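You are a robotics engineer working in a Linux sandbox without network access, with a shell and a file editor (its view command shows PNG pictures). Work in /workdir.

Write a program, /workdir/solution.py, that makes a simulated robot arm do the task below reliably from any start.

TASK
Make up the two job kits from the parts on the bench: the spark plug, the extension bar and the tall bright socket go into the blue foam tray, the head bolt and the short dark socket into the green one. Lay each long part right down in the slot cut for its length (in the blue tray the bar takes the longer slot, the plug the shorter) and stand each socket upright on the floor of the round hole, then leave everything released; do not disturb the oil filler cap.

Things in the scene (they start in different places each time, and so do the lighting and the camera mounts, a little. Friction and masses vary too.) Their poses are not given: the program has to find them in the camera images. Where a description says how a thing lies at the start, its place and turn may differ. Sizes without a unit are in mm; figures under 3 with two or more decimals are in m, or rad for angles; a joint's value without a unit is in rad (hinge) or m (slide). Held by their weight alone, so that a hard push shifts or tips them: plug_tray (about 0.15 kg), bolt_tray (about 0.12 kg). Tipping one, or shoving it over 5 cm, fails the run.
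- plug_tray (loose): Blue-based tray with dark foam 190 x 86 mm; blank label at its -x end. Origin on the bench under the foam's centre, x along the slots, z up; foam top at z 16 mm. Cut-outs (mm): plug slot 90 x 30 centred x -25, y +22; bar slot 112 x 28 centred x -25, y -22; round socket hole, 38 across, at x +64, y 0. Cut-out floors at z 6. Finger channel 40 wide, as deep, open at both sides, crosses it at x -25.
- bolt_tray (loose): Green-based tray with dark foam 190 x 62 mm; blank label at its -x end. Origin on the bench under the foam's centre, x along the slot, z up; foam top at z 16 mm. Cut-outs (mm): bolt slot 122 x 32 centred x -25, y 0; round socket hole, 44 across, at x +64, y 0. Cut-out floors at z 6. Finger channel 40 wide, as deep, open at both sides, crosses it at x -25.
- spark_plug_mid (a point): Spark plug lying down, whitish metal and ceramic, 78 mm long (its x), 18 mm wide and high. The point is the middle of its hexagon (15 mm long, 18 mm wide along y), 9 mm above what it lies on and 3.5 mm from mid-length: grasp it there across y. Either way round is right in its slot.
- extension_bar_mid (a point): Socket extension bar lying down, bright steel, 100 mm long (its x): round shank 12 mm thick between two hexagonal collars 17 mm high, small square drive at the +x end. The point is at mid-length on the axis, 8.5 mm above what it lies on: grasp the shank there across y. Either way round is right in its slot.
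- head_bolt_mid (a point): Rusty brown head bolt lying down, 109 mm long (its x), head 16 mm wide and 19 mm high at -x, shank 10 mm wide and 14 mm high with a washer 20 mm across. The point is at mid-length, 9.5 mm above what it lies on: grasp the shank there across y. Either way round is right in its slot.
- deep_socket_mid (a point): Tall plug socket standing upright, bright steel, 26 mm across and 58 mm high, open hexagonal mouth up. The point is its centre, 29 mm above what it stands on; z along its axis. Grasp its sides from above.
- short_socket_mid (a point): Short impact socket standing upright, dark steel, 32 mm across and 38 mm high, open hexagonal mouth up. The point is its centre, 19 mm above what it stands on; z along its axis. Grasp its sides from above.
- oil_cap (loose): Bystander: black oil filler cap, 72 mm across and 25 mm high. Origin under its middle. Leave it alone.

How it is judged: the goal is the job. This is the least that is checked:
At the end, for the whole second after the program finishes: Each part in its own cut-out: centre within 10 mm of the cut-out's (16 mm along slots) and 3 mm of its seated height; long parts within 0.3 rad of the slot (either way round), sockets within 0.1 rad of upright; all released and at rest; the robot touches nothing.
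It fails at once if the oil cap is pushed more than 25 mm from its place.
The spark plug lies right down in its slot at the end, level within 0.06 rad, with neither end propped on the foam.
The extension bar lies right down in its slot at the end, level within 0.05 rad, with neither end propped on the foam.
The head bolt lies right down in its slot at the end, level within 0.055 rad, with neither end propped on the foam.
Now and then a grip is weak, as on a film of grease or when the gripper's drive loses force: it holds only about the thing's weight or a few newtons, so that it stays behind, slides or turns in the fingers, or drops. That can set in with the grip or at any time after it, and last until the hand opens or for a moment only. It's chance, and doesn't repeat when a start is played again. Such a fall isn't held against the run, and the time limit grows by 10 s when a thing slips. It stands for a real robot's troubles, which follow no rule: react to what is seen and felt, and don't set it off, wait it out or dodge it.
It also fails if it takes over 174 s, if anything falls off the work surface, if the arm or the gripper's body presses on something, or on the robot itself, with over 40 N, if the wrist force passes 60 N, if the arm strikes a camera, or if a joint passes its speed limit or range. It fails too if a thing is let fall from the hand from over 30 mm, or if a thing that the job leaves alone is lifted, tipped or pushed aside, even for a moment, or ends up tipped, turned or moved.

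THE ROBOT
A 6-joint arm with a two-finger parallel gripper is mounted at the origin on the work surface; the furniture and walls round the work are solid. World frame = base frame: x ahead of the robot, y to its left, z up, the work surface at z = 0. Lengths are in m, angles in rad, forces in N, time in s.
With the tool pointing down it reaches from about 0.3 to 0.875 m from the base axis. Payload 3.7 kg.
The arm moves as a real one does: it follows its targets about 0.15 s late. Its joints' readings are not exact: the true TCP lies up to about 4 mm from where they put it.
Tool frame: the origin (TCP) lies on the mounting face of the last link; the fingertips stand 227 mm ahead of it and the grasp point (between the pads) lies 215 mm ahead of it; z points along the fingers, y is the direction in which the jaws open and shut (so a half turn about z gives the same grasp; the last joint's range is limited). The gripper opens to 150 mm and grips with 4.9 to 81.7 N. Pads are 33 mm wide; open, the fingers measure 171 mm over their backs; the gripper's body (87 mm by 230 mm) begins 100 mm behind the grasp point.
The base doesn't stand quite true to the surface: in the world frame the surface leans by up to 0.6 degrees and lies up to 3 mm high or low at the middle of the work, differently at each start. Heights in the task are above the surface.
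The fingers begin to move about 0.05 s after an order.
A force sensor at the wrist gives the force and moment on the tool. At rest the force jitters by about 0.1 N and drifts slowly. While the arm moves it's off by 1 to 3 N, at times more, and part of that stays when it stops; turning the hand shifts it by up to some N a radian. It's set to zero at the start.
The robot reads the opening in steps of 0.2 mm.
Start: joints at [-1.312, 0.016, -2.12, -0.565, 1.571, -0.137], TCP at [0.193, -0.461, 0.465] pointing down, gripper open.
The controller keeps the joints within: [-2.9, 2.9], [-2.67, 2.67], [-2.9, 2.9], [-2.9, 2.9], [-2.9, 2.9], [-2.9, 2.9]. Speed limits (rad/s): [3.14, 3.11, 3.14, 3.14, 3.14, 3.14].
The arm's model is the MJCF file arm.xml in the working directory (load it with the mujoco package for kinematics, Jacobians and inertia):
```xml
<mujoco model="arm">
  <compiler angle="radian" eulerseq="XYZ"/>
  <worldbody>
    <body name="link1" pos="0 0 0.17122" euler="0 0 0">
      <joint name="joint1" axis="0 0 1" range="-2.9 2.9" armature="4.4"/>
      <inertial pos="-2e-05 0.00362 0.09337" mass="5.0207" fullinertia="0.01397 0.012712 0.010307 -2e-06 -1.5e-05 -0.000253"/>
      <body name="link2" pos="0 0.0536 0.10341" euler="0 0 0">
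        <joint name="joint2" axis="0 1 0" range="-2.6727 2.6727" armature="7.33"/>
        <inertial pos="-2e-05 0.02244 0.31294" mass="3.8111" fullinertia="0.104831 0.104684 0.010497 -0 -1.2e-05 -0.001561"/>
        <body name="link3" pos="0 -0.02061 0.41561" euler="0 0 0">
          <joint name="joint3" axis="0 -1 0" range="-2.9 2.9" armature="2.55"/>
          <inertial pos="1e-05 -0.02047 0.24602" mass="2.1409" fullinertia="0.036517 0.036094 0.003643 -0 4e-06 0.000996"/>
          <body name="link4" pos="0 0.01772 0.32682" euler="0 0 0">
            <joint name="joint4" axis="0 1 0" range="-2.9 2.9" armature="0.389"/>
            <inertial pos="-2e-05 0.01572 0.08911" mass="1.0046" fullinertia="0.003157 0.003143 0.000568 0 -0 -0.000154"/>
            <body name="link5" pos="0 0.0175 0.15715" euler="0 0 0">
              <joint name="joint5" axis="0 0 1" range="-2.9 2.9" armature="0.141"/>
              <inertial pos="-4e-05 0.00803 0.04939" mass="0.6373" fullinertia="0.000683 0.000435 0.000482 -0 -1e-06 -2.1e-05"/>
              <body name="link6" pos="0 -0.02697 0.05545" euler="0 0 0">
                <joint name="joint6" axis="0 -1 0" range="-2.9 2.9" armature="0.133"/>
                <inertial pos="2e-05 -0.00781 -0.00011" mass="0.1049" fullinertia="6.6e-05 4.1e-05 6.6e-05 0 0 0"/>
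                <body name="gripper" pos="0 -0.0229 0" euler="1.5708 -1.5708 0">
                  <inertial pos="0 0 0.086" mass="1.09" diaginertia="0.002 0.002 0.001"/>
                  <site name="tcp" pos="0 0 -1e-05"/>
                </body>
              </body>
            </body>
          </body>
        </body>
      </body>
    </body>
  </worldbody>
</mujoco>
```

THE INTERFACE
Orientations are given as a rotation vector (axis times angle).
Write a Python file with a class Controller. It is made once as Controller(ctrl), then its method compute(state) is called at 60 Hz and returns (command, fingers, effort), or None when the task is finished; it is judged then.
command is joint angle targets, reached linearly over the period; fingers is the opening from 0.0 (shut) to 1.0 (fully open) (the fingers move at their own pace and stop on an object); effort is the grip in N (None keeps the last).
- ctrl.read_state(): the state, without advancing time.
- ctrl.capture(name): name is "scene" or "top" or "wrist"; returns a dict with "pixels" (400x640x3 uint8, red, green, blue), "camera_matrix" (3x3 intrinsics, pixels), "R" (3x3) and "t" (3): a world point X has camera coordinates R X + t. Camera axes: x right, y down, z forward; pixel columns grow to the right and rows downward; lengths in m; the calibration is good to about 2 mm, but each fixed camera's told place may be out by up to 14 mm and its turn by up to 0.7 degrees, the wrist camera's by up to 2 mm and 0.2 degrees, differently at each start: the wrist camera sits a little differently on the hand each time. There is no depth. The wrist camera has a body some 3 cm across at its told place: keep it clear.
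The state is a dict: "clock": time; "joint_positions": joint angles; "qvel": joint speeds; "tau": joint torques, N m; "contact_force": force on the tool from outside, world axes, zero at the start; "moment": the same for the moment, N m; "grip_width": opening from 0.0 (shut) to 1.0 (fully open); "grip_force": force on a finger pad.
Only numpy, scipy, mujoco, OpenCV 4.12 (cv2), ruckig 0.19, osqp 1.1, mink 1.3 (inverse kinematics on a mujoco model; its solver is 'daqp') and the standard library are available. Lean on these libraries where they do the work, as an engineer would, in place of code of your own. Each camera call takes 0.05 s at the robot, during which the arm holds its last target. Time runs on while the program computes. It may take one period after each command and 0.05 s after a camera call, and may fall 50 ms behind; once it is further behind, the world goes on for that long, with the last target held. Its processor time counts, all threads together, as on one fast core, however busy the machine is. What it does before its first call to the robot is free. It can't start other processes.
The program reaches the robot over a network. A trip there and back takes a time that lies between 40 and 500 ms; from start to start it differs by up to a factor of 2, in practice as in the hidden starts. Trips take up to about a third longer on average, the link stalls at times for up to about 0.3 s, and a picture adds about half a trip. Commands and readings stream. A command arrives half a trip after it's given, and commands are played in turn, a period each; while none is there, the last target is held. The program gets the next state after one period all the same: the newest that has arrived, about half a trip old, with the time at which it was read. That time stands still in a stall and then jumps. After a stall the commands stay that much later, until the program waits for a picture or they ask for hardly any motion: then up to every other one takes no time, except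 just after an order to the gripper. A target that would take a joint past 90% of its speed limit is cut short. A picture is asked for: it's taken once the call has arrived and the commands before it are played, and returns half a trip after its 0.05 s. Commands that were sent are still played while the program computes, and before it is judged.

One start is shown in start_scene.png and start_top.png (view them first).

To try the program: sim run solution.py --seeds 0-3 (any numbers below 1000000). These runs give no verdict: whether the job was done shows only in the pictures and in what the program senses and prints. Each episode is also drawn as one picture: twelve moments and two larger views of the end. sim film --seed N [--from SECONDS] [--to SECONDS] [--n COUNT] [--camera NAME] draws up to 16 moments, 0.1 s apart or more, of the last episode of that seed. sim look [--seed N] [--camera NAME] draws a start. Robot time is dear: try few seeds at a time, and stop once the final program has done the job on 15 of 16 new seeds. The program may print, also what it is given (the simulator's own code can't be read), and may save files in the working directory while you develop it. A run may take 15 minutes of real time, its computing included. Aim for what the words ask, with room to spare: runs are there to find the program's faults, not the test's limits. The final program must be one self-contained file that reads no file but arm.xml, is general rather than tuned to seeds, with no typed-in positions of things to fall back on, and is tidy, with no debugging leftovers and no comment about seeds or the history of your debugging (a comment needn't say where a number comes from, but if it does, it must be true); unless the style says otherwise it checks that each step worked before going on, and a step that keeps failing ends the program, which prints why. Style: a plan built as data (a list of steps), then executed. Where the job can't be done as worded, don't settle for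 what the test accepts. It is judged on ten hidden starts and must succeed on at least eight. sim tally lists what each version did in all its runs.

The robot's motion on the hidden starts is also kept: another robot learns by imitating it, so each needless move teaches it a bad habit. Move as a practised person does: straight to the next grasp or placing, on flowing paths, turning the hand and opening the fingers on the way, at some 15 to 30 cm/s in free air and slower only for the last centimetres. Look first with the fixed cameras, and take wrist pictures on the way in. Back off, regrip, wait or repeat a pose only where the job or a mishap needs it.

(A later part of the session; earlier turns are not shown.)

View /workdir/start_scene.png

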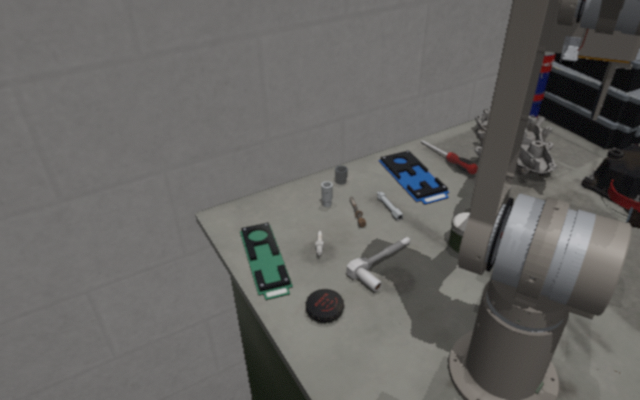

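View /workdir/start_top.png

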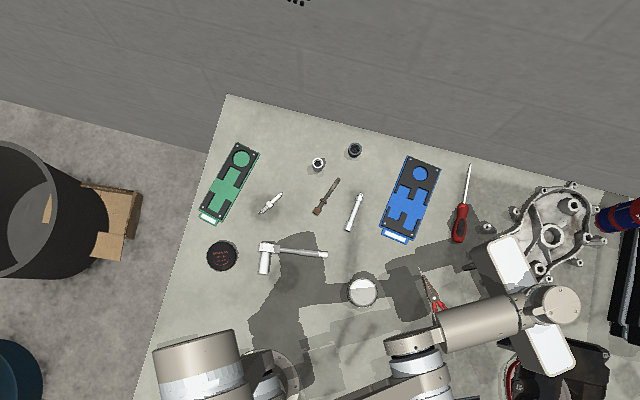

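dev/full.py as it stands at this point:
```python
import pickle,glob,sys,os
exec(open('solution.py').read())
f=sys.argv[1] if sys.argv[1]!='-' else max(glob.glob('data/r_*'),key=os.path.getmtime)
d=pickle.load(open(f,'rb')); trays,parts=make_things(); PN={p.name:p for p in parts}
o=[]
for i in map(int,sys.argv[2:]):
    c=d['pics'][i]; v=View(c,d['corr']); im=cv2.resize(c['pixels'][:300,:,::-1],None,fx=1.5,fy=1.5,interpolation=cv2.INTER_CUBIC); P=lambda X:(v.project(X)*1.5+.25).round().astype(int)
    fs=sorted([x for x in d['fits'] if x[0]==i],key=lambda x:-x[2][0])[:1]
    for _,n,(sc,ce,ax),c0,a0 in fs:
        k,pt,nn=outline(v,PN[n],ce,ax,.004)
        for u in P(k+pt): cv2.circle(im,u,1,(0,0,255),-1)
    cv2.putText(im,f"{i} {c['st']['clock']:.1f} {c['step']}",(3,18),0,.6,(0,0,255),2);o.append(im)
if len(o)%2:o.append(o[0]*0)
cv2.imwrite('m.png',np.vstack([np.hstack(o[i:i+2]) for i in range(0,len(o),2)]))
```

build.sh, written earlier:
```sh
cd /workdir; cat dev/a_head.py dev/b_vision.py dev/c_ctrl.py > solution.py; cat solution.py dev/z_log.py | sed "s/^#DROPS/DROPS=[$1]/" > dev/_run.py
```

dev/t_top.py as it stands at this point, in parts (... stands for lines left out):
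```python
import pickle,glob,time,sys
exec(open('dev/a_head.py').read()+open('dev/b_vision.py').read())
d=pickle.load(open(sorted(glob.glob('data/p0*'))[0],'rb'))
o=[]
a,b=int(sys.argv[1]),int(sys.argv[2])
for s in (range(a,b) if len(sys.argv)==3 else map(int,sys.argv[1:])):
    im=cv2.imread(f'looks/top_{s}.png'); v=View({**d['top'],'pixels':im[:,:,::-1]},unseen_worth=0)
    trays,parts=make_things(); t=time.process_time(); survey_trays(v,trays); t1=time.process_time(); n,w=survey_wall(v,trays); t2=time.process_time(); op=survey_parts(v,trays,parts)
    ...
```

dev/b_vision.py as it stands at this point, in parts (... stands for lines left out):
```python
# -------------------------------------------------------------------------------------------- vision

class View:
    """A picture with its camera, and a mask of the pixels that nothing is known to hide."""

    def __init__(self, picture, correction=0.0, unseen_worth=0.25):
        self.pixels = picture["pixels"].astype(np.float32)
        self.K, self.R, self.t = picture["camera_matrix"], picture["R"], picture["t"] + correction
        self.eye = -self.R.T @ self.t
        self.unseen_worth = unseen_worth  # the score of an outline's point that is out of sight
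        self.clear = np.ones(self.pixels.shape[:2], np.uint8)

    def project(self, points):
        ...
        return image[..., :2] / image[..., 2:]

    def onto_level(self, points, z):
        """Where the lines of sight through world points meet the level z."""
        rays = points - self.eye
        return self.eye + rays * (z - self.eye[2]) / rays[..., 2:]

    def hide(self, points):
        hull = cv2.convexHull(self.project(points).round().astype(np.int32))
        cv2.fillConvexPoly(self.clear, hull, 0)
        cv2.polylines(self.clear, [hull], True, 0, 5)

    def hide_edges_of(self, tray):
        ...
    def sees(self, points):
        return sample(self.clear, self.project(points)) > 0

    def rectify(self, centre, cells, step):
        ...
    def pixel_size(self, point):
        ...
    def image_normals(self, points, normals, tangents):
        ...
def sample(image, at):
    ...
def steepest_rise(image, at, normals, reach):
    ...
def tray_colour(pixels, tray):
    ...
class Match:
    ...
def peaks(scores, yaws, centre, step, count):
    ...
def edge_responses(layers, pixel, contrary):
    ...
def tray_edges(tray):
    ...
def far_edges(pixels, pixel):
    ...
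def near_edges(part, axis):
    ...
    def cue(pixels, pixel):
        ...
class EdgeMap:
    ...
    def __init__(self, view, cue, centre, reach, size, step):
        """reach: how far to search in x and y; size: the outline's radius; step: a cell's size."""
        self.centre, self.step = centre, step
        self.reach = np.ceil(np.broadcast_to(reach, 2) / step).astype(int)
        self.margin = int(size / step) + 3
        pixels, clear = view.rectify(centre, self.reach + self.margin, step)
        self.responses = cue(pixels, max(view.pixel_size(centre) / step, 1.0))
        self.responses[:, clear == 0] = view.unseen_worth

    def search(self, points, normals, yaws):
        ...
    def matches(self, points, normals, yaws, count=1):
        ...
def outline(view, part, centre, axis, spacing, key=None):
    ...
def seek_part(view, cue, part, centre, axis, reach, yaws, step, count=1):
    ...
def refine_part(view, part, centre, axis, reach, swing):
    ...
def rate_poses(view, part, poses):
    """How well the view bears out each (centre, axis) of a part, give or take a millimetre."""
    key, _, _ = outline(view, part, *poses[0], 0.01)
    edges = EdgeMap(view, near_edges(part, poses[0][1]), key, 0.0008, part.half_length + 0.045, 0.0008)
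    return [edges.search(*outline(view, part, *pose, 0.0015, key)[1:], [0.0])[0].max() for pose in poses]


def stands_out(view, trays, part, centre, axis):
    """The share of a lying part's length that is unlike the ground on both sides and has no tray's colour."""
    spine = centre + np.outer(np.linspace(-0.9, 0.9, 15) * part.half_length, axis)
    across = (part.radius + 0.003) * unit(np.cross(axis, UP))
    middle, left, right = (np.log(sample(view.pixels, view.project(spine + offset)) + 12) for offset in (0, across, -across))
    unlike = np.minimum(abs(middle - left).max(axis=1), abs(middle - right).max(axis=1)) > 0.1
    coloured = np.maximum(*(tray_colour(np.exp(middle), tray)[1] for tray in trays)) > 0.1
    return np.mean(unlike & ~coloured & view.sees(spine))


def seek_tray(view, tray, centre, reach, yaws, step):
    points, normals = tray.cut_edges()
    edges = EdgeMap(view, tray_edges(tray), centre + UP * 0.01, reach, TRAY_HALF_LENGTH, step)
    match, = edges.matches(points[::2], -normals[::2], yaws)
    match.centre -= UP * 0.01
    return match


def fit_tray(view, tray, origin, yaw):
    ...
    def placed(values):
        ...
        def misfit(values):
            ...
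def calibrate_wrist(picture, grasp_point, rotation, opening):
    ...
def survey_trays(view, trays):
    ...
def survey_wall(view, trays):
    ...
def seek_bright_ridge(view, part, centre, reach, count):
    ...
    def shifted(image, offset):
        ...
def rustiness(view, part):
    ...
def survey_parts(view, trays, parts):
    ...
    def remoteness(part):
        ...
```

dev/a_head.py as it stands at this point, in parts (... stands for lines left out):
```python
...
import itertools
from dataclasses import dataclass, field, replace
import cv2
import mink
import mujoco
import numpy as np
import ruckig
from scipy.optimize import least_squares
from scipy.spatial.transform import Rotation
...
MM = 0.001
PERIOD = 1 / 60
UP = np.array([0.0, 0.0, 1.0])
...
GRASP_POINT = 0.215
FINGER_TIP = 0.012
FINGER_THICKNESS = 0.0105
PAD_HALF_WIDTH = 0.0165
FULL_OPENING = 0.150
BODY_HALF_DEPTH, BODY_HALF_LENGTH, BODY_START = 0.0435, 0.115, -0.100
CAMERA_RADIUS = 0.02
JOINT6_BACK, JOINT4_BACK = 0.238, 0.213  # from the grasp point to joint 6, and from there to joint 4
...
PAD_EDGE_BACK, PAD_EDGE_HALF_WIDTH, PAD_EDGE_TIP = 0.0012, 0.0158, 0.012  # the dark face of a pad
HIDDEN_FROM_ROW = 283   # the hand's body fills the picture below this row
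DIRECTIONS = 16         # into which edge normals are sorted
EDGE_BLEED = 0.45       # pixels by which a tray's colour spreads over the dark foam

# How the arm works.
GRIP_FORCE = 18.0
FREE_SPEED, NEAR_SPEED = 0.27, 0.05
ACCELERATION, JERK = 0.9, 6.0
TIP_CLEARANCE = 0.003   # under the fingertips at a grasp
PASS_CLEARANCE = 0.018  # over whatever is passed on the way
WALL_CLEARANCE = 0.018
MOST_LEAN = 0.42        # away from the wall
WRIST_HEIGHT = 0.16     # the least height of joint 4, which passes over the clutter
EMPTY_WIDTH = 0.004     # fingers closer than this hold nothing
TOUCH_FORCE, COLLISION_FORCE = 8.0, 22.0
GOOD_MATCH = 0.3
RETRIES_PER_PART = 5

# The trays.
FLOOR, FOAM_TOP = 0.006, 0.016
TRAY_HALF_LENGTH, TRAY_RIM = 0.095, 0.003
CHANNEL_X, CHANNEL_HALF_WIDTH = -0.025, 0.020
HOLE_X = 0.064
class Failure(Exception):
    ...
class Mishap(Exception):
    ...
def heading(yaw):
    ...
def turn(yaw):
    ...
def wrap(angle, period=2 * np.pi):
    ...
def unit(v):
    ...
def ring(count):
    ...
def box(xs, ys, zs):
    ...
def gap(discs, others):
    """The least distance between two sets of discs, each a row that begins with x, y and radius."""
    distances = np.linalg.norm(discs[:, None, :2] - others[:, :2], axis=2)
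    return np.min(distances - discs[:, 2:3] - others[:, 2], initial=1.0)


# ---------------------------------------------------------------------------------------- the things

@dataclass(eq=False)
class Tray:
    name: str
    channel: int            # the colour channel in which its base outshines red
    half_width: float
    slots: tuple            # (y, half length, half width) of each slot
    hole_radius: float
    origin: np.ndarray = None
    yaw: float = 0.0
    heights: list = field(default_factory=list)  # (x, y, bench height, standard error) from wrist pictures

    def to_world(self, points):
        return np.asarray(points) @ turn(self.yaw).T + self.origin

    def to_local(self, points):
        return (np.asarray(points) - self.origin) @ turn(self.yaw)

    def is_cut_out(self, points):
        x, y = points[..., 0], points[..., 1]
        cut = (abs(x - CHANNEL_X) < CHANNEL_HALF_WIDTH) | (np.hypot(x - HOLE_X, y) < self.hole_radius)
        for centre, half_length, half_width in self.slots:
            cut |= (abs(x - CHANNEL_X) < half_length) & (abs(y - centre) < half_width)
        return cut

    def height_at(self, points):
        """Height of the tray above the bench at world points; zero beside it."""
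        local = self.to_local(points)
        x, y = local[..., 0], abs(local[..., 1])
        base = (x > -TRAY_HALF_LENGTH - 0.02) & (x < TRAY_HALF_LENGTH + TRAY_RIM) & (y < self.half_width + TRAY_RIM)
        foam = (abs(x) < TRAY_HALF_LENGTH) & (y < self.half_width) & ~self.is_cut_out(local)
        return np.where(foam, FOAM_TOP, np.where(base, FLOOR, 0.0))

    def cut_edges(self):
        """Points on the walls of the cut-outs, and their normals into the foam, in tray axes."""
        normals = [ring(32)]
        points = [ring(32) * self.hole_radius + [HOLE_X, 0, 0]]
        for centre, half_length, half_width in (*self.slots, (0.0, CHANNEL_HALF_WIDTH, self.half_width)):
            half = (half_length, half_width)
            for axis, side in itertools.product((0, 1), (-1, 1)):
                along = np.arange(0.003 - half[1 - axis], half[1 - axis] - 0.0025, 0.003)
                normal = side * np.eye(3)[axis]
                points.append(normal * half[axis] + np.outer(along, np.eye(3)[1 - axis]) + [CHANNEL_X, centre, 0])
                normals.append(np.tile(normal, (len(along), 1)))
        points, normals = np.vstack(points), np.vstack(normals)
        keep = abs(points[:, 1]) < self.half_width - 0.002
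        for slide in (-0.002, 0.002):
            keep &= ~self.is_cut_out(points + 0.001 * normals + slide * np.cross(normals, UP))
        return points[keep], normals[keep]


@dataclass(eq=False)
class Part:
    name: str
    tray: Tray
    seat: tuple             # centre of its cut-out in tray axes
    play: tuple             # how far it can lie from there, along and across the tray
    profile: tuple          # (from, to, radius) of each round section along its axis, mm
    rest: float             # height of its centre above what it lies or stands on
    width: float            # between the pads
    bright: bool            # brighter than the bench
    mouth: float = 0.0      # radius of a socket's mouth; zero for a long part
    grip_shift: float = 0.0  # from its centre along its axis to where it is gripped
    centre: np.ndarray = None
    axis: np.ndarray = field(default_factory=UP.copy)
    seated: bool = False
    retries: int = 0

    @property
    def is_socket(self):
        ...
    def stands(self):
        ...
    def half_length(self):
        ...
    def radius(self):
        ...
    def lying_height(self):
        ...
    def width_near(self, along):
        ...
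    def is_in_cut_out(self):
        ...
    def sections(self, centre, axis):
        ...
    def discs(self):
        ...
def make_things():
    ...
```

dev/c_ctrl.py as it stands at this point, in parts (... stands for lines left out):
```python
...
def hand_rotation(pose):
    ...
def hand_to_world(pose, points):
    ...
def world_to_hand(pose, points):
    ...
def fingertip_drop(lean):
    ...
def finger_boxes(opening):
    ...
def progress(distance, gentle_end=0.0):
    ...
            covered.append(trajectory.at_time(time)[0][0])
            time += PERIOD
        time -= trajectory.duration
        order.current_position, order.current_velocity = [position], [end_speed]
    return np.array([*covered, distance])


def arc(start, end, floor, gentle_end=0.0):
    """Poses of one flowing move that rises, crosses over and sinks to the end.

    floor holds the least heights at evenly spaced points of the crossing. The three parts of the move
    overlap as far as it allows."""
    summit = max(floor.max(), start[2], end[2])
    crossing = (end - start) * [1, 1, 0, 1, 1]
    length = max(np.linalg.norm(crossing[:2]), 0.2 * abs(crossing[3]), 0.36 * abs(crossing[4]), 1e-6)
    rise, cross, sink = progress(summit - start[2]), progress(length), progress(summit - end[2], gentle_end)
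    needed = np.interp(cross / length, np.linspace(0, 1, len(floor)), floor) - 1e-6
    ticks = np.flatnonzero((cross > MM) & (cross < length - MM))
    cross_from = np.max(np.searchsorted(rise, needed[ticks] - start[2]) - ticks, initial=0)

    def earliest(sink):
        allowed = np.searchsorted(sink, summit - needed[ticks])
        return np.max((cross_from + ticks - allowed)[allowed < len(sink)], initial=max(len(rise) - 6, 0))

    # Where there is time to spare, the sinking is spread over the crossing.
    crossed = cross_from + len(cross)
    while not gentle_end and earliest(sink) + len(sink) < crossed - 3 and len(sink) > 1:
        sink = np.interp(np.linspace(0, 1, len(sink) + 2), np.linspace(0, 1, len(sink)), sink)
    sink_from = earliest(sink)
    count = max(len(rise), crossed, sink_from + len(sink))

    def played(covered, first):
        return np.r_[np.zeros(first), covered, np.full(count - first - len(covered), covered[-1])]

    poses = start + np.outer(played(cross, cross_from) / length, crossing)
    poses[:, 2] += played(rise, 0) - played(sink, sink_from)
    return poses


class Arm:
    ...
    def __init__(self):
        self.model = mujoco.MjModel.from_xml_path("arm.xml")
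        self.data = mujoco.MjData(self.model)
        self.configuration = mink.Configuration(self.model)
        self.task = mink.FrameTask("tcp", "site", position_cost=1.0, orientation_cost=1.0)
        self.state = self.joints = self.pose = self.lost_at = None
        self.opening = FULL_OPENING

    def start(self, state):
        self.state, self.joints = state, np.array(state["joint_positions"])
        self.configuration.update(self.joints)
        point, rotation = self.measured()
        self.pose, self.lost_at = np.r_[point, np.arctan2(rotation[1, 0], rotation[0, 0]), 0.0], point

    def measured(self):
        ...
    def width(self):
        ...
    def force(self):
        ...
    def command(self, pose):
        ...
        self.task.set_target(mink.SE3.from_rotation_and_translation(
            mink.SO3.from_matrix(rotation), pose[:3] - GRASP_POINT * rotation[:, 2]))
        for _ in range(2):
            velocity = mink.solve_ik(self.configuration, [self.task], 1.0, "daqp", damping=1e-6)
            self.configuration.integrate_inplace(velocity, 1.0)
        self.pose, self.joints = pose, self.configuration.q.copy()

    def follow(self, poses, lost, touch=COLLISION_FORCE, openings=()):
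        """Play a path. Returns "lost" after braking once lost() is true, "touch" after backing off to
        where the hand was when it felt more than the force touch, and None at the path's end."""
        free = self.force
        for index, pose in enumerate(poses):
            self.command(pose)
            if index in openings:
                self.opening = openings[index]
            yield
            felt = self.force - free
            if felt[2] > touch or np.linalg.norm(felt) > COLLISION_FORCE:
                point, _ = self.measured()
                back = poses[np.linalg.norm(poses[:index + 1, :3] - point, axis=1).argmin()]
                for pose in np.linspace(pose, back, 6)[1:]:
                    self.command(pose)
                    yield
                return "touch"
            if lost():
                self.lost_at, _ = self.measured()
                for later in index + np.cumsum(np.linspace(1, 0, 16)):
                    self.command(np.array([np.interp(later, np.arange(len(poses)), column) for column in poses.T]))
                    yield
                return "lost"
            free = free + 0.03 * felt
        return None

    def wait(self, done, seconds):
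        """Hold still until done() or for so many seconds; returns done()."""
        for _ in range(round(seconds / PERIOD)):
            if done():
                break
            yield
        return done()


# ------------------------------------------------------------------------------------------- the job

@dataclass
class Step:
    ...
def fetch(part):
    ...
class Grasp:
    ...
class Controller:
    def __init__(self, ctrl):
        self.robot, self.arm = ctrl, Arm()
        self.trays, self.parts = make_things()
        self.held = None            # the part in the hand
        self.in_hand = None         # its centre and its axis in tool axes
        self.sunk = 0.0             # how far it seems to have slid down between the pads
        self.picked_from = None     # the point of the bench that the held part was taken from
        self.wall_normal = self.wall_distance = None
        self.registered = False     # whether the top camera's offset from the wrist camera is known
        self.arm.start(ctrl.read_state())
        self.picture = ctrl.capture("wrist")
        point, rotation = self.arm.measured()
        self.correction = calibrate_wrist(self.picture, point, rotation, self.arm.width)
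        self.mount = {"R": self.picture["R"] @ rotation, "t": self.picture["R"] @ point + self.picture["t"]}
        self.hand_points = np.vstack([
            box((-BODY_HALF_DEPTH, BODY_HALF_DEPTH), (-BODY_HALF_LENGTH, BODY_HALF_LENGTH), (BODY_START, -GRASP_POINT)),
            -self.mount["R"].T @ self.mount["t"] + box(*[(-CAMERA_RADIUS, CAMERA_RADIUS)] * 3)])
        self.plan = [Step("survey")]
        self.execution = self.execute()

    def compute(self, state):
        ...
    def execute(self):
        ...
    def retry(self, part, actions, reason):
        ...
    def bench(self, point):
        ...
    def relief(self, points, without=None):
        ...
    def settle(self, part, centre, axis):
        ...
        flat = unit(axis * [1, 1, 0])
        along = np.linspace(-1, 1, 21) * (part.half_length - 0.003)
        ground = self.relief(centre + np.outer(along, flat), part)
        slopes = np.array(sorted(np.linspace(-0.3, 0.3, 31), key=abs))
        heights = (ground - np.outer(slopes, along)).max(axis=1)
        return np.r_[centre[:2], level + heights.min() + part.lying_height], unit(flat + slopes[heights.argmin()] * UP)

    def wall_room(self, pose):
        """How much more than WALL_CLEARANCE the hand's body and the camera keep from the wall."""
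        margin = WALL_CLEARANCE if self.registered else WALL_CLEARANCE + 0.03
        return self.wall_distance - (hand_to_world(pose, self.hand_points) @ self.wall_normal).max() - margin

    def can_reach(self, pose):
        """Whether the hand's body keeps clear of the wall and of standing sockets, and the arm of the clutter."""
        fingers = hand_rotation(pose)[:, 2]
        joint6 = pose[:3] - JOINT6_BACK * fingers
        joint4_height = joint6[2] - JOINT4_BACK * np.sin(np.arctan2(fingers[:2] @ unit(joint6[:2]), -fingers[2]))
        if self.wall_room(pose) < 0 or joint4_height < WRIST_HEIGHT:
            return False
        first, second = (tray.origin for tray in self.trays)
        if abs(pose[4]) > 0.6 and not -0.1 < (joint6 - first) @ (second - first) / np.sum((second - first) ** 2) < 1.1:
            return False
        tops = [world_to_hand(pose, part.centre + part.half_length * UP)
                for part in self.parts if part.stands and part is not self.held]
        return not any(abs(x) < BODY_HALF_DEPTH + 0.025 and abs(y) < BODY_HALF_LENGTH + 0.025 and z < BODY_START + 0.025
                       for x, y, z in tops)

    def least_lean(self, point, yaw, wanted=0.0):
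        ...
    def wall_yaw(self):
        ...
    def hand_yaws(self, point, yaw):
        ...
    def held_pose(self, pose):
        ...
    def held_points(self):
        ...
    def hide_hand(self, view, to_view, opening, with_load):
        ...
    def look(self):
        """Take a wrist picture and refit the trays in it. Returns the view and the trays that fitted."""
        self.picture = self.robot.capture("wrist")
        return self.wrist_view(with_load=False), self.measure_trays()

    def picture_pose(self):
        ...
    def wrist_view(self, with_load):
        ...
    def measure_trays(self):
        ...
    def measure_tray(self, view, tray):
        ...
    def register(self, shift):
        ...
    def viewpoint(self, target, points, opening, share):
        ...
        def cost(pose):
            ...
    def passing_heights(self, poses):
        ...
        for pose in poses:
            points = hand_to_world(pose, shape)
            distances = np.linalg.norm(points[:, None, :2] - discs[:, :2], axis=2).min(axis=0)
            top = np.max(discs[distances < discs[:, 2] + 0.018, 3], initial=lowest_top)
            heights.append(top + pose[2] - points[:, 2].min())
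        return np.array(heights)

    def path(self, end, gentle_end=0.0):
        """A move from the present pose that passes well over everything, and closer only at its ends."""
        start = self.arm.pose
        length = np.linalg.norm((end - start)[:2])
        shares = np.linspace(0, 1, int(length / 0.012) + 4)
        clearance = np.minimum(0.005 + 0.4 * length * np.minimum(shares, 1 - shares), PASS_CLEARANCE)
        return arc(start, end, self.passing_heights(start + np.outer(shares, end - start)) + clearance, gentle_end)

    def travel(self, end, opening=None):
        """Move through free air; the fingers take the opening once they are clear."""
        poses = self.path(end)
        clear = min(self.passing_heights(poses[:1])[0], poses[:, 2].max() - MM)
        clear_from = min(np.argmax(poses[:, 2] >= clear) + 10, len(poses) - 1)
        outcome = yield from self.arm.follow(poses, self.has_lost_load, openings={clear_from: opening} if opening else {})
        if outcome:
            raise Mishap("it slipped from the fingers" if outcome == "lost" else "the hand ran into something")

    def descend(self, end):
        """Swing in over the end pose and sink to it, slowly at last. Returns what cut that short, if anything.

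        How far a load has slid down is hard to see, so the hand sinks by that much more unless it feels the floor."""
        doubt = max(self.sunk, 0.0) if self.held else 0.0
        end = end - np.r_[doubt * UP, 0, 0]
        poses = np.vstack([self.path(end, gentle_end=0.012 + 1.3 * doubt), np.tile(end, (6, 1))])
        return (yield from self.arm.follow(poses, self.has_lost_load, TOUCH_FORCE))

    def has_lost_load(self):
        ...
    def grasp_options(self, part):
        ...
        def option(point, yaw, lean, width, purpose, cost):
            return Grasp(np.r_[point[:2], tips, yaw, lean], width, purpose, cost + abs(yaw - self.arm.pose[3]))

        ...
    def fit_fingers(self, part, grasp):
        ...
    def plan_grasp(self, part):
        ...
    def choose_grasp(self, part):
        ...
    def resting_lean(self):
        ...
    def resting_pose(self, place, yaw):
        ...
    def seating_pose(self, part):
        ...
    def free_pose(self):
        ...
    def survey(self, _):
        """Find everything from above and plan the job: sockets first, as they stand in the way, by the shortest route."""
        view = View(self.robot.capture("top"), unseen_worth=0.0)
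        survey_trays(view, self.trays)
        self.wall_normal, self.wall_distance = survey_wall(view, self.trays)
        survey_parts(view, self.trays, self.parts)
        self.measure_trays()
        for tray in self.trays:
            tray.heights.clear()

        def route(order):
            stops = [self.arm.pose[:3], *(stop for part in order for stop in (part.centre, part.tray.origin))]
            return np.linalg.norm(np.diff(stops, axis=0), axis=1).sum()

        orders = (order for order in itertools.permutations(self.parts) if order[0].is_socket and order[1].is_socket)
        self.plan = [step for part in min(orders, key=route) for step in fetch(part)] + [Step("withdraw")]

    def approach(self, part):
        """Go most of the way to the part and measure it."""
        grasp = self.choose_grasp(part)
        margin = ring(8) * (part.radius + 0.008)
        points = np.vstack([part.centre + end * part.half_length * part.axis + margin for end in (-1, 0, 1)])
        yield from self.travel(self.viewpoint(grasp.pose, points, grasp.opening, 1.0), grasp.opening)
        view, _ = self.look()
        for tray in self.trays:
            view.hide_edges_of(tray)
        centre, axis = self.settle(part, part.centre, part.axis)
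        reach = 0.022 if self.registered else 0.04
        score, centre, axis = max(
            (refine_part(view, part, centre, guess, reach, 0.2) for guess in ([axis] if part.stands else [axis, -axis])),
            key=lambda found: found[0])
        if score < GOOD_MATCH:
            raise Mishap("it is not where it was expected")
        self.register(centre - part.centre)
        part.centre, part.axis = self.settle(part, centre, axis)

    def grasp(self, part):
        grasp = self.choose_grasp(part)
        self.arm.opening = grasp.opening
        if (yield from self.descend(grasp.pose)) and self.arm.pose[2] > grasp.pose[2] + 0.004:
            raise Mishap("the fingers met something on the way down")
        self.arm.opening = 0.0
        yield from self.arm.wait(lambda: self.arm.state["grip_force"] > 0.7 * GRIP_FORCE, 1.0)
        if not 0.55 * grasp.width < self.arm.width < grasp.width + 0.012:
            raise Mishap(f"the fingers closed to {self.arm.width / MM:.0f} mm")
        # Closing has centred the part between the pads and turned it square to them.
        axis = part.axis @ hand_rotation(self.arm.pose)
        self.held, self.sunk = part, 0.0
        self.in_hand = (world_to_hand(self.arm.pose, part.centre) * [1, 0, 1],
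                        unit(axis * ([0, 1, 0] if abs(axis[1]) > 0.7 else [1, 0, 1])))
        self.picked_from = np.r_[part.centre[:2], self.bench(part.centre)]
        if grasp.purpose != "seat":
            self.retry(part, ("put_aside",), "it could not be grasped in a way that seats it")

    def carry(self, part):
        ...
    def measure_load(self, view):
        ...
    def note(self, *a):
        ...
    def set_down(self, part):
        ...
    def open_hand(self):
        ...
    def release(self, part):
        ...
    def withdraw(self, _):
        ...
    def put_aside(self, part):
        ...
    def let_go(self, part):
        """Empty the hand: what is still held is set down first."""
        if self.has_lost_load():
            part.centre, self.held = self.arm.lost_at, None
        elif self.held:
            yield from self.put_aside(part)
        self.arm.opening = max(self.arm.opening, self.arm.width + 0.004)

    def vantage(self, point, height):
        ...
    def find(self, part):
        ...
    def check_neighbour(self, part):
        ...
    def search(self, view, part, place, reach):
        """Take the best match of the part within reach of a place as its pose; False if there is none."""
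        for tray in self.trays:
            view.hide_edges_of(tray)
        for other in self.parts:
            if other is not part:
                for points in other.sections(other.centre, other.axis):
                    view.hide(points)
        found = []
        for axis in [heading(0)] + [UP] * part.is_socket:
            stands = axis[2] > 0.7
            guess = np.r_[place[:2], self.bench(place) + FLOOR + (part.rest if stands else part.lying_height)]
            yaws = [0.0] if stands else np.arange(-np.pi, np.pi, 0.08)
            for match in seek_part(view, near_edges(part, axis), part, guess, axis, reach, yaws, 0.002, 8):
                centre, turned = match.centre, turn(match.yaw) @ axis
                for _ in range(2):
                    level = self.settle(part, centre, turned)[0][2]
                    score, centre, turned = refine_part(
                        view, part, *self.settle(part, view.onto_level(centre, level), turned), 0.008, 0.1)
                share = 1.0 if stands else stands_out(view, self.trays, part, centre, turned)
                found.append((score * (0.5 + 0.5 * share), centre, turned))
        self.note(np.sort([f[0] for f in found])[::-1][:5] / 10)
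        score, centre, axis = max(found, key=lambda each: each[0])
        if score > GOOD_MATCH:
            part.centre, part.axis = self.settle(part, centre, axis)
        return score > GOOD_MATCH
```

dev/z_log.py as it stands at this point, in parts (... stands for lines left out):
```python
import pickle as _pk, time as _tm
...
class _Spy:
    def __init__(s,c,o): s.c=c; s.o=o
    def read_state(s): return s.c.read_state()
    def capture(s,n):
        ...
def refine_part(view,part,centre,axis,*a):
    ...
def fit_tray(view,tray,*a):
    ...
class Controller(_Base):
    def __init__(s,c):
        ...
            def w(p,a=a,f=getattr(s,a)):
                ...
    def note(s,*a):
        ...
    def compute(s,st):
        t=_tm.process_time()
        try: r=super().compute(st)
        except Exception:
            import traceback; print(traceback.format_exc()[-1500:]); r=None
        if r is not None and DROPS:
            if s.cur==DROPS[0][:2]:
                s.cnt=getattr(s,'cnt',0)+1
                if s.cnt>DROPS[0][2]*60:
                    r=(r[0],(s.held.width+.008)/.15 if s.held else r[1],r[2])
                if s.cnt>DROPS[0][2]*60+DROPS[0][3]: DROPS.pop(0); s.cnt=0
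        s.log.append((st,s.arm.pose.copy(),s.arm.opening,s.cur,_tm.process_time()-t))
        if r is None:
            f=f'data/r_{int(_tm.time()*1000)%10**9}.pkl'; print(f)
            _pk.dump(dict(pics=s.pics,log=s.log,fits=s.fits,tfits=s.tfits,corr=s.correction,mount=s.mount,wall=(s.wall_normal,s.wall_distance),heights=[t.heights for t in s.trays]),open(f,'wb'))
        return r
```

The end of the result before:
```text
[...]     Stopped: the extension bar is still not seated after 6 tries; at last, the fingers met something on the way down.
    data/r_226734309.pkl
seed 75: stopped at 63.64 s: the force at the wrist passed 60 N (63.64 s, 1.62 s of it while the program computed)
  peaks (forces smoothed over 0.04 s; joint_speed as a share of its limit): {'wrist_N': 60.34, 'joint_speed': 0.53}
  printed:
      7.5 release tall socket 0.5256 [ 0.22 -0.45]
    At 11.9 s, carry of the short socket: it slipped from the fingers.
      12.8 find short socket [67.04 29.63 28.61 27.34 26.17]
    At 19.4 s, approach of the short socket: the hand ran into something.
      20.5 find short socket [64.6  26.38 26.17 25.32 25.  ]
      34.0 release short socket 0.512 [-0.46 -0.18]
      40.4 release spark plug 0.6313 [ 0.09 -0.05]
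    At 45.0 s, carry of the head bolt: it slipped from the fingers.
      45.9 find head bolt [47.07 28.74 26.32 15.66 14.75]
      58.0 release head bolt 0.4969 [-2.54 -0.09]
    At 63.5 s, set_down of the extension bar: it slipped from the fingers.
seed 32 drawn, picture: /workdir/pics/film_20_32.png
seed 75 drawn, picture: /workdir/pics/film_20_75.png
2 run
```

```bash
cd /workdir; sim film --seed 75 --from 62.2 --to 63.7 --n 12 --camera wrist; sim film --seed 75 --from 17.6 --to 20.6 --n 12; python dev/full.py data/r_226734309.pkl 21 22 23 24 25 26
```

View /workdir/pics/part_3_75.png

View /workdir/pics/part_4_75.png

View /workdir/m.png

```text
picture: /workdir/pics/part_3_75.png
picture: /workdir/pics/part_4_75.png
```

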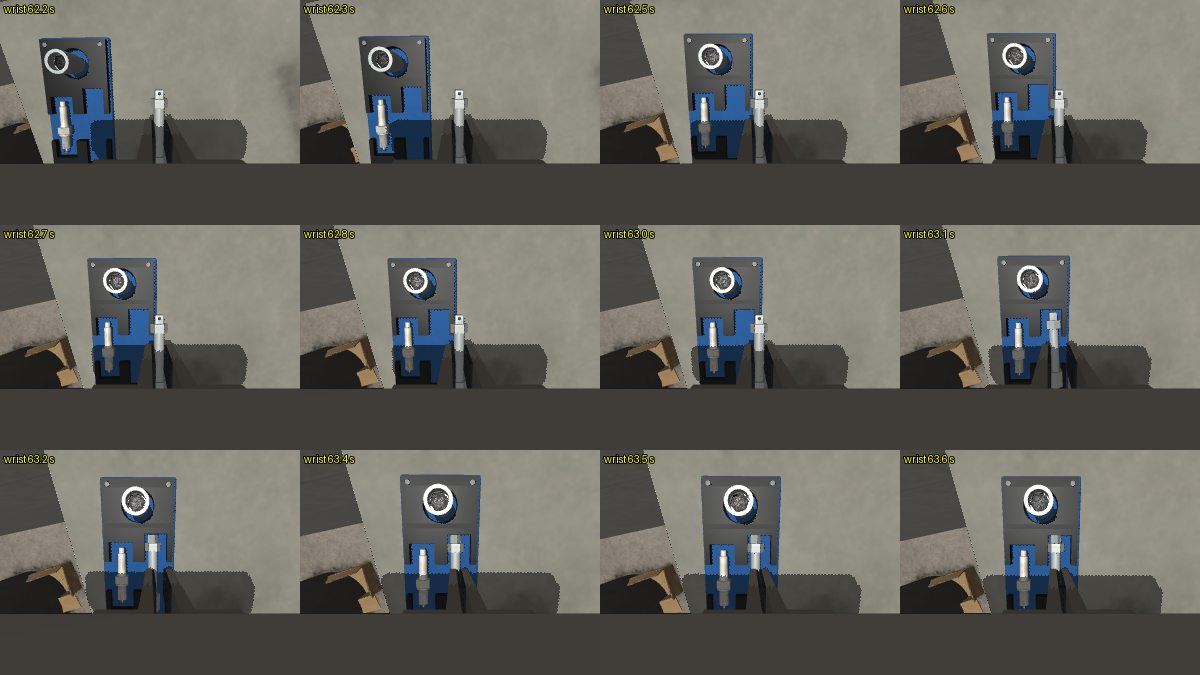

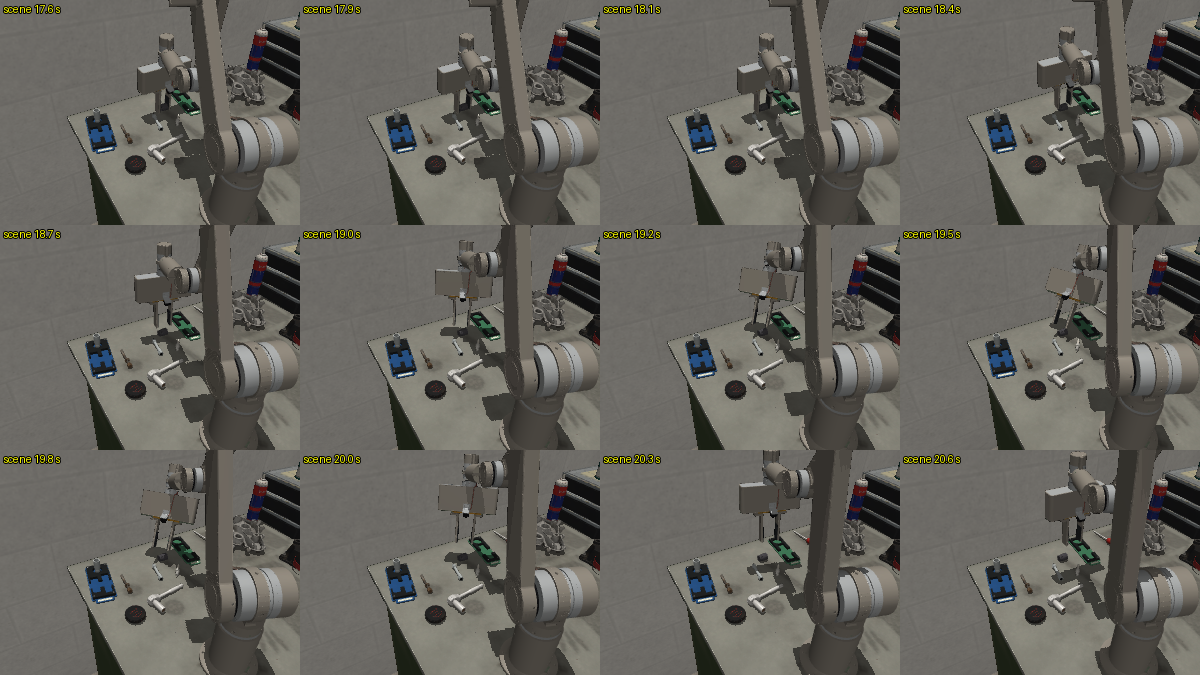

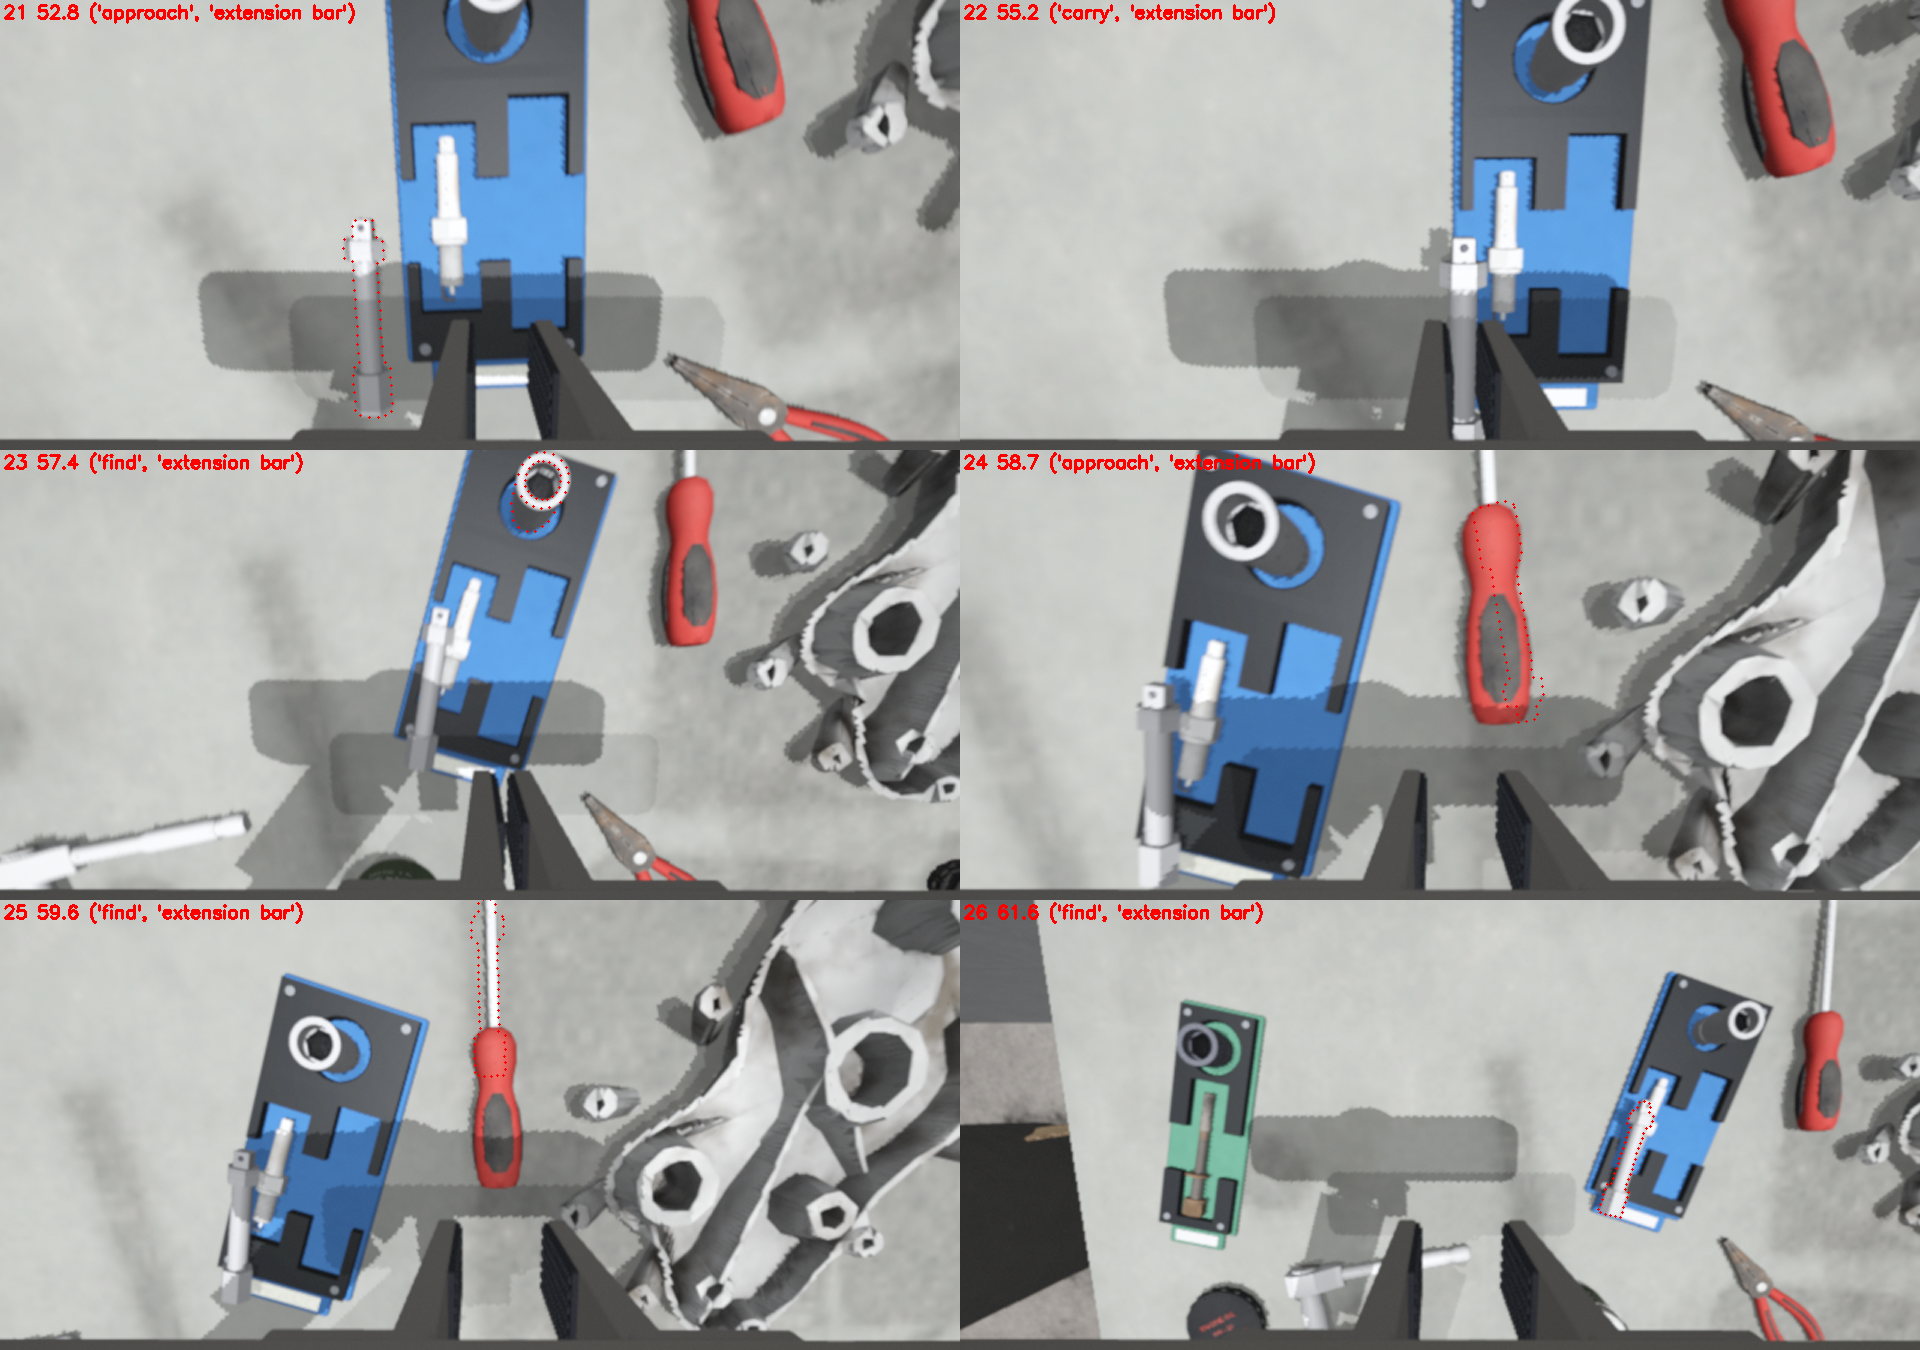

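```bash
cd /workdir; python - <<'E'
s=open('dev/b_vision.py').read()
s=s.replace("and a mask of the pixels that nothing is known to hide.","and for each pixel how far it is to be trusted: not at all where something hides it.")
s=s.replace("self.clear = np.ones(self.pixels.shape[:2], np.uint8)","self.clear = np.ones(self.pixels.shape[:2], np.float32)")
a=s.index("    def hide(self"); b=s.index("    def sees(")
s=s[:a]+'''    def hide(self, points, trust=0.0):
        mask = np.zeros(self.clear.shape, np.uint8)
        hull = cv2.convexHull(self.project(points).round().astype(np.int32))
        cv2.fillConvexPoly(mask, hull, 1)
        cv2.polylines(mask, [hull], True, 1, 5)
        np.minimum(self.clear, trust, out=self.clear, where=mask > 0)

    def distrust_edges_of(self, tray):
        """Play down a tray's own edges, so that a strip of its foam does not pass for a part."""
        mask = np.zeros(self.clear.shape, np.uint8)
        for z, rim in ((0.0, TRAY_RIM), (FLOOR, TRAY_RIM), (FLOOR, 0.0), (FOAM_TOP, 0.0)):
            x, y = TRAY_HALF_LENGTH + rim, tray.half_width + rim
            corners = tray.to_world([(x, y, z), (x, -y, z), (-x, -y, z), (-x, y, z)])
            cv2.polylines(mask, [self.project(corners).round().astype(np.int32)], True, 1, 2)
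        for z in (FLOOR, FOAM_TOP):
            for pixel in self.project(tray.to_world(tray.cut_edges()[0] + z * UP)).round().astype(int).tolist():
                cv2.circle(mask, pixel, 2, 1, -1)
        np.minimum(self.clear, 0.5, out=self.clear, where=mask > 0)

'''+s[b:]
s=s.replace("return sample(self.clear, self.project(points)) > 0","return sample(self.clear, self.project(points)) > 0.25")
s=s.replace("        self.responses[:, clear == 0] = view.unseen_worth\n","        self.responses *= clear\n        self.responses += view.unseen_worth * (1 - clear)\n")
a=s.index("def stands_out"); b=s.index("def seek_tray")
s=s[:a]+'''def has_its_colour(view, part, centre, axis, bench_redness):
    """The share of a part's length that has the part's own colour, not that of the bench, a tray or a tool."""
    stands = part.is_socket and axis[2] > 0.7
    if stands:
        spine = centre + part.half_length * axis + ring(15) * (part.radius + part.mouth) / 2
        across = ring(15) * 0.006
    else:
        spine = centre + np.outer(np.linspace(-0.9, 0.9, 15) * part.half_length, axis)
        across = (part.radius + 0.003) * unit(np.cross(axis, UP))
    middle, left, right = (np.log(sample(view.pixels, view.project(spine + side * across)) + 12) for side in (0, 1, -1))
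    redness = middle[:, 0] - middle[:, 2] - bench_redness
    if part.bright:
        fits = (abs(redness + 0.04) < 0.09) & (middle[:, 1] > np.maximum(left[:, 1], right[:, 1]) - 0.3)
    else:
        fits = abs(redness + 0.16) < 0.13 if part.is_socket else abs(redness - 0.3) < 0.28
    unlike = np.minimum(abs(middle - left).max(axis=1), abs(middle - right).max(axis=1)) > 0.03
    return np.mean(fits & (unlike | stands) & view.sees(spine))


'''+s[b:]
open('dev/b_vision.py','w').write(s)
s=open('dev/a_head.py').read()
s=s.replace("    retries: int = 0\n","    retries: int = 0\n    failed_grasps: list = field(default_factory=list)\n").replace("RETRIES_PER_PART = 5","RETRIES_PER_PART = 7")
s=s.replace("TIP_CLEARANCE = 0.003 ","SLOW_ZONE = 0.017       # the last stretch of a descent\nTIP_CLEARANCE = 0.003 ")
open('dev/a_head.py','w').write(s)
s=open('dev/c_ctrl.py').read()
s=s.replace("view.hide_edges_of(tray)","view.distrust_edges_of(tray)")
s=s.replace("""                for points in other.sections(other.centre, other.axis):
                    view.hide(points)
        found = []
""","""                for points in other.sections(other.centre, other.axis):
                    view.hide(points, trust=0.3)
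        in_sight = view.pixels[:HIDDEN_FROM_ROW:4, ::4] + 12
        bench_redness = np.median(np.log(in_sight[..., 0] / in_sight[..., 2]))
        found = []
""")
s=s.replace("""                share = 1.0 if stands else stands_out(view, self.trays, part, centre, turned)
                found.append((score * (0.5 + 0.5 * share), centre, turned))
""","""                colour = has_its_colour(view, part, centre, turned, bench_redness)
                found.append((score * (0.5 + 0.6 * colour) * self.is_in_workspace(centre), centre, turned))
""")
s=s.replace("    def wall_room(self",'''    def between_trays(self, point):
        """How far a point is along the way from one tray to the other: from 0 to 1 between them."""
        first, second = (tray.origin for tray in self.trays)
        return (point - first)[:2] @ (second - first)[:2] / np.sum((second - first)[:2] ** 2)

    def is_in_workspace(self, point):
        """Whether a point is near where the parts are carried, and not among the other things on the bench."""
        return -0.2 < self.between_trays(point) < 1.2 and 0 < self.wall_distance - point @ self.wall_normal < self.depth

    def wall_room(self''')
s=s.replace("""        first, second = (tray.origin for tray in self.trays)
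        if abs(pose[4]) > 0.6 and not -0.1 < (joint6 - first) @ (second - first) / np.sum((second - first) ** 2) < 1.1:
""","""        if abs(pose[4]) > 0.6 and not -0.1 < self.between_trays(joint6) < 1.1:
""")
s=s.replace("        self.wall_normal = self.wall_distance = None\n","        self.wall_normal = self.wall_distance = None\n        self.depth = None           # from the wall, of the part of the bench in which the job is done\n")
s=s.replace("        self.measure_trays()\n        for tray","""        places = [*(part.centre for part in self.parts), *(tray.to_world([CHANNEL_X, 0, 0]) for tray in self.trays)]
        self.depth = self.wall_distance - min(np.array(places) @ self.wall_normal) + 0.07
        self.measure_trays()
        for tray""")
# bowed crossing
s=s.replace("def arc(start, end, floor, gentle_end=0.0):",'''def crossing_poses(start, end, bow, shares):
    """Poses at shares of the way from start to end, at the start's height, swinging out by bow in the middle."""
    return start + np.outer(shares, (end - start) * [1, 1, 0, 1, 1]) + np.outer(np.sin(np.pi * shares), np.r_[bow, 0, 0])


def arc(start, end, bow, floor, gentle_end):''')
s=s.replace("""    crossing = (end - start) * [1, 1, 0, 1, 1]
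    length = max(np.linalg.norm(crossing[:2]), 0.2 * abs(crossing[3]), 0.36 * abs(crossing[4]), 1e-6)
""","""    change = abs(end - start)
    length = max(np.linalg.norm([*change[:2], *(2.5 * bow)]), 0.2 * change[3], 0.36 * change[4], 1e-6)
""").replace("poses = start + np.outer(played(cross, cross_from) / length, crossing)","poses = crossing_poses(start, end, bow, played(cross, cross_from) / length)")
a=s.index("    def path(self"); b=s.index("    def travel")
s=s[:a]+'''    def path(self, end, gentle_end=0.0):
        """A move from the present pose that keeps off the wall and passes well over everything, closer only at its ends."""
        start = self.arm.pose
        length = np.linalg.norm((end - start)[:2]) + 0.05 * abs(end - start)[3:].sum()
        inner = np.linspace(0.1, 0.9, 9)
        room = np.array([self.wall_room(pose) for pose in crossing_poses(start, end, np.zeros(3), inner)])
        wanted = min(self.wall_room(start), self.wall_room(end), 0.0) - 0.002
        bow = -self.wall_normal * max(np.max((wanted - room) / np.sin(np.pi * inner)), 0.0)
        shares = np.linspace(0, 1, int(length / 0.012) + 4)
        clearance = np.minimum(0.005 + 0.4 * length * np.minimum(shares, 1 - shares), PASS_CLEARANCE)
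        return arc(start, end, bow, self.passing_heights(crossing_poses(start, end, bow, shares)) + clearance, gentle_end)

'''+s[b:]
s=s.replace("gentle_end=0.012 + 1.3 * doubt","SLOW_ZONE + 1.3 * doubt")
a=s.index("    def follow"); b=s.index("    def wait")
s=s[:a]+'''    def follow(self, poses, lost, touch=COLLISION_FORCE, openings=()):
        """Play a path; openings gives the fingers' orders by the index of the pose.

        Returns None at its end, "lost" once lost() is true, and "touch" on feeling the force touch from below
        or a collision from anywhere."""
        pressing = np.linalg.norm(self.force - self.free_force) + 5.0
        for index, pose in enumerate(poses):
            self.command(pose)
            if index in openings:
                self.opening = openings[index]
            yield
            felt = self.force - self.free_force
            self.free_force = self.free_force + np.clip(0.03 * felt, -0.1, 0.1)
            touching = felt[2] > max(touch, pressing) or np.linalg.norm(felt) > max(COLLISION_FORCE, pressing)
            if touching or lost():
                self.stopped_at, _ = self.measured()
                sinking = poses[-1, 2] < self.stopped_at[2] - 0.002 and touch < COLLISION_FORCE
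                yield from self.back_off(poses[:index + 1]) if touching or sinking else self.brake(poses[index:])
                return "lost" if lost() else "touch"
        return None

    def back_off(self, played):
        """Take the command, which runs ahead of the arm, back to where the hand is."""
        back = played[np.linalg.norm(played[:, :3] - self.stopped_at, axis=1).argmin()]
        for pose in np.linspace(played[-1], back, 4)[1:]:
            self.command(pose)
            yield

    def brake(self, ahead):
        for index in np.cumsum(np.linspace(1, 0, 16)):
            self.command(np.array([np.interp(index, np.arange(len(ahead)), column) for column in ahead.T]))
            yield

'''+s[b:]
s=s.replace("self.arm.lost_at","self.arm.stopped_at").replace("self.lost_at","self.stopped_at").replace("        self.opening = FULL_OPENING\n","        self.opening = FULL_OPENING\n        self.free_force = np.zeros(3)  # what the wrist's sensor reads, of late, with nothing touched\n")
s=s.replace("""            return Grasp(np.r_[point[:2], tips, yaw, lean], width, purpose, cost + abs(yaw - self.arm.pose[3]))""","""            failures = sum(np.linalg.norm((pose[:2] - point[:2])) < 0.01 and abs(wrap(pose[3] - yaw, np.pi)) < 0.3
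                           for pose in part.failed_grasps)
            cost += abs(yaw - self.arm.pose[3]) + 12 * failures
            return Grasp(np.r_[point[:2], tips, yaw, lean], width, purpose, cost)""")
s=s.replace("""            raise Mishap("the fingers met something on the way down")""","""            part.failed_grasps.append(grasp.pose)
            raise Mishap("the fingers met something on the way down")""")
s=s.replace("""            raise Mishap(f"the fingers closed to""","""            part.failed_grasps.append(grasp.pose)
            raise Mishap(f"the fingers closed to""")
open('dev/c_ctrl.py','w').write(s)
s=open('dev/z_log.py').read()
s=s.replace("""        if r is None:
            f=f'data/r_{int(_tm.time()*1000)%10**9}.pkl'; print(f)
""","""        if not hasattr(s,'f'): s.f=f'data/r_{int(_tm.time()*1000)%10**9}.pkl'; print(s.f)
        if s.registered: s.minroom=min(getattr(s,'minroom',1),s.wall_room(s.arm.pose)) if len(s.log)%3==0 else getattr(s,'minroom',1)
        if r is None:
            f=s.f; print('least wall gap %.0f'%(1000*(s.minroom+WALL_CLEARANCE)))
""")
open('dev/z_log.py','w').write(s)
E
sh dev/build.sh "('set_down','extension bar',.25,7)"; sim run dev/_run.py --seeds 32,75 | grep -v " carry [a-z ]* \["
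```

```text
seed 32: ran (40.1 s, 0.86 s of it while the program computed)
  peaks (forces smoothed over 0.04 s; joint_speed as a share of its limit): {'wrist_N': 6.17, 'joint_speed': 0.37}
  printed:
    data/r_226832715.pkl
      7.6 release tall socket 0.437 [-1.01 -0.65]
      14.3 release short socket 0.449 [-0.13 -0.85]
      20.1 release head bolt 0.4721 [-2.57  1.4 ]
      26.4 release spark plug 0.6146 [ 0.23 -0.95]
    At 31.4 s, set_down of the extension bar: it slipped from the fingers.
      32.3 find extension bar [40.42 24.21 11.48  0.    0.  ]
      37.6 release extension bar 0.509 [ 4.34 -0.99]
    Both kits are made up.
    least wall gap 25
seed 75: ran (40.08 s, 1.02 s of it while the program computed)
  peaks (forces smoothed over 0.04 s; joint_speed as a share of its limit): {'wrist_N': 2.65, 'joint_speed': 0.52}
  printed:
    data/r_226832672.pkl
      7.7 release tall socket 0.5235 [ 0.23 -0.45]
      13.8 release short socket 0.5056 [-0. -0.]
    At 17.9 s, carry of the spark plug: it slipped from the fingers.
      18.8 find spark plug [50.32 30.76 30.05 27.26  0.  ]
      24.9 release spark plug 0.6176 [-0.34 -0.15]
      31.0 release head bolt 0.4929 [-2.12  0.02]
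    At 36.4 s, set_down of the extension bar: it slipped from the fingers.
      37.3 find extension bar [65.06 65.04 42.82 29.86 27.11]
    Both kits are made up.
    least wall gap 20
seed 32 drawn, picture: /workdir/pics/film_22_32.png
seed 75 drawn, picture: /workdir/pics/film_22_75.png
2 run
```

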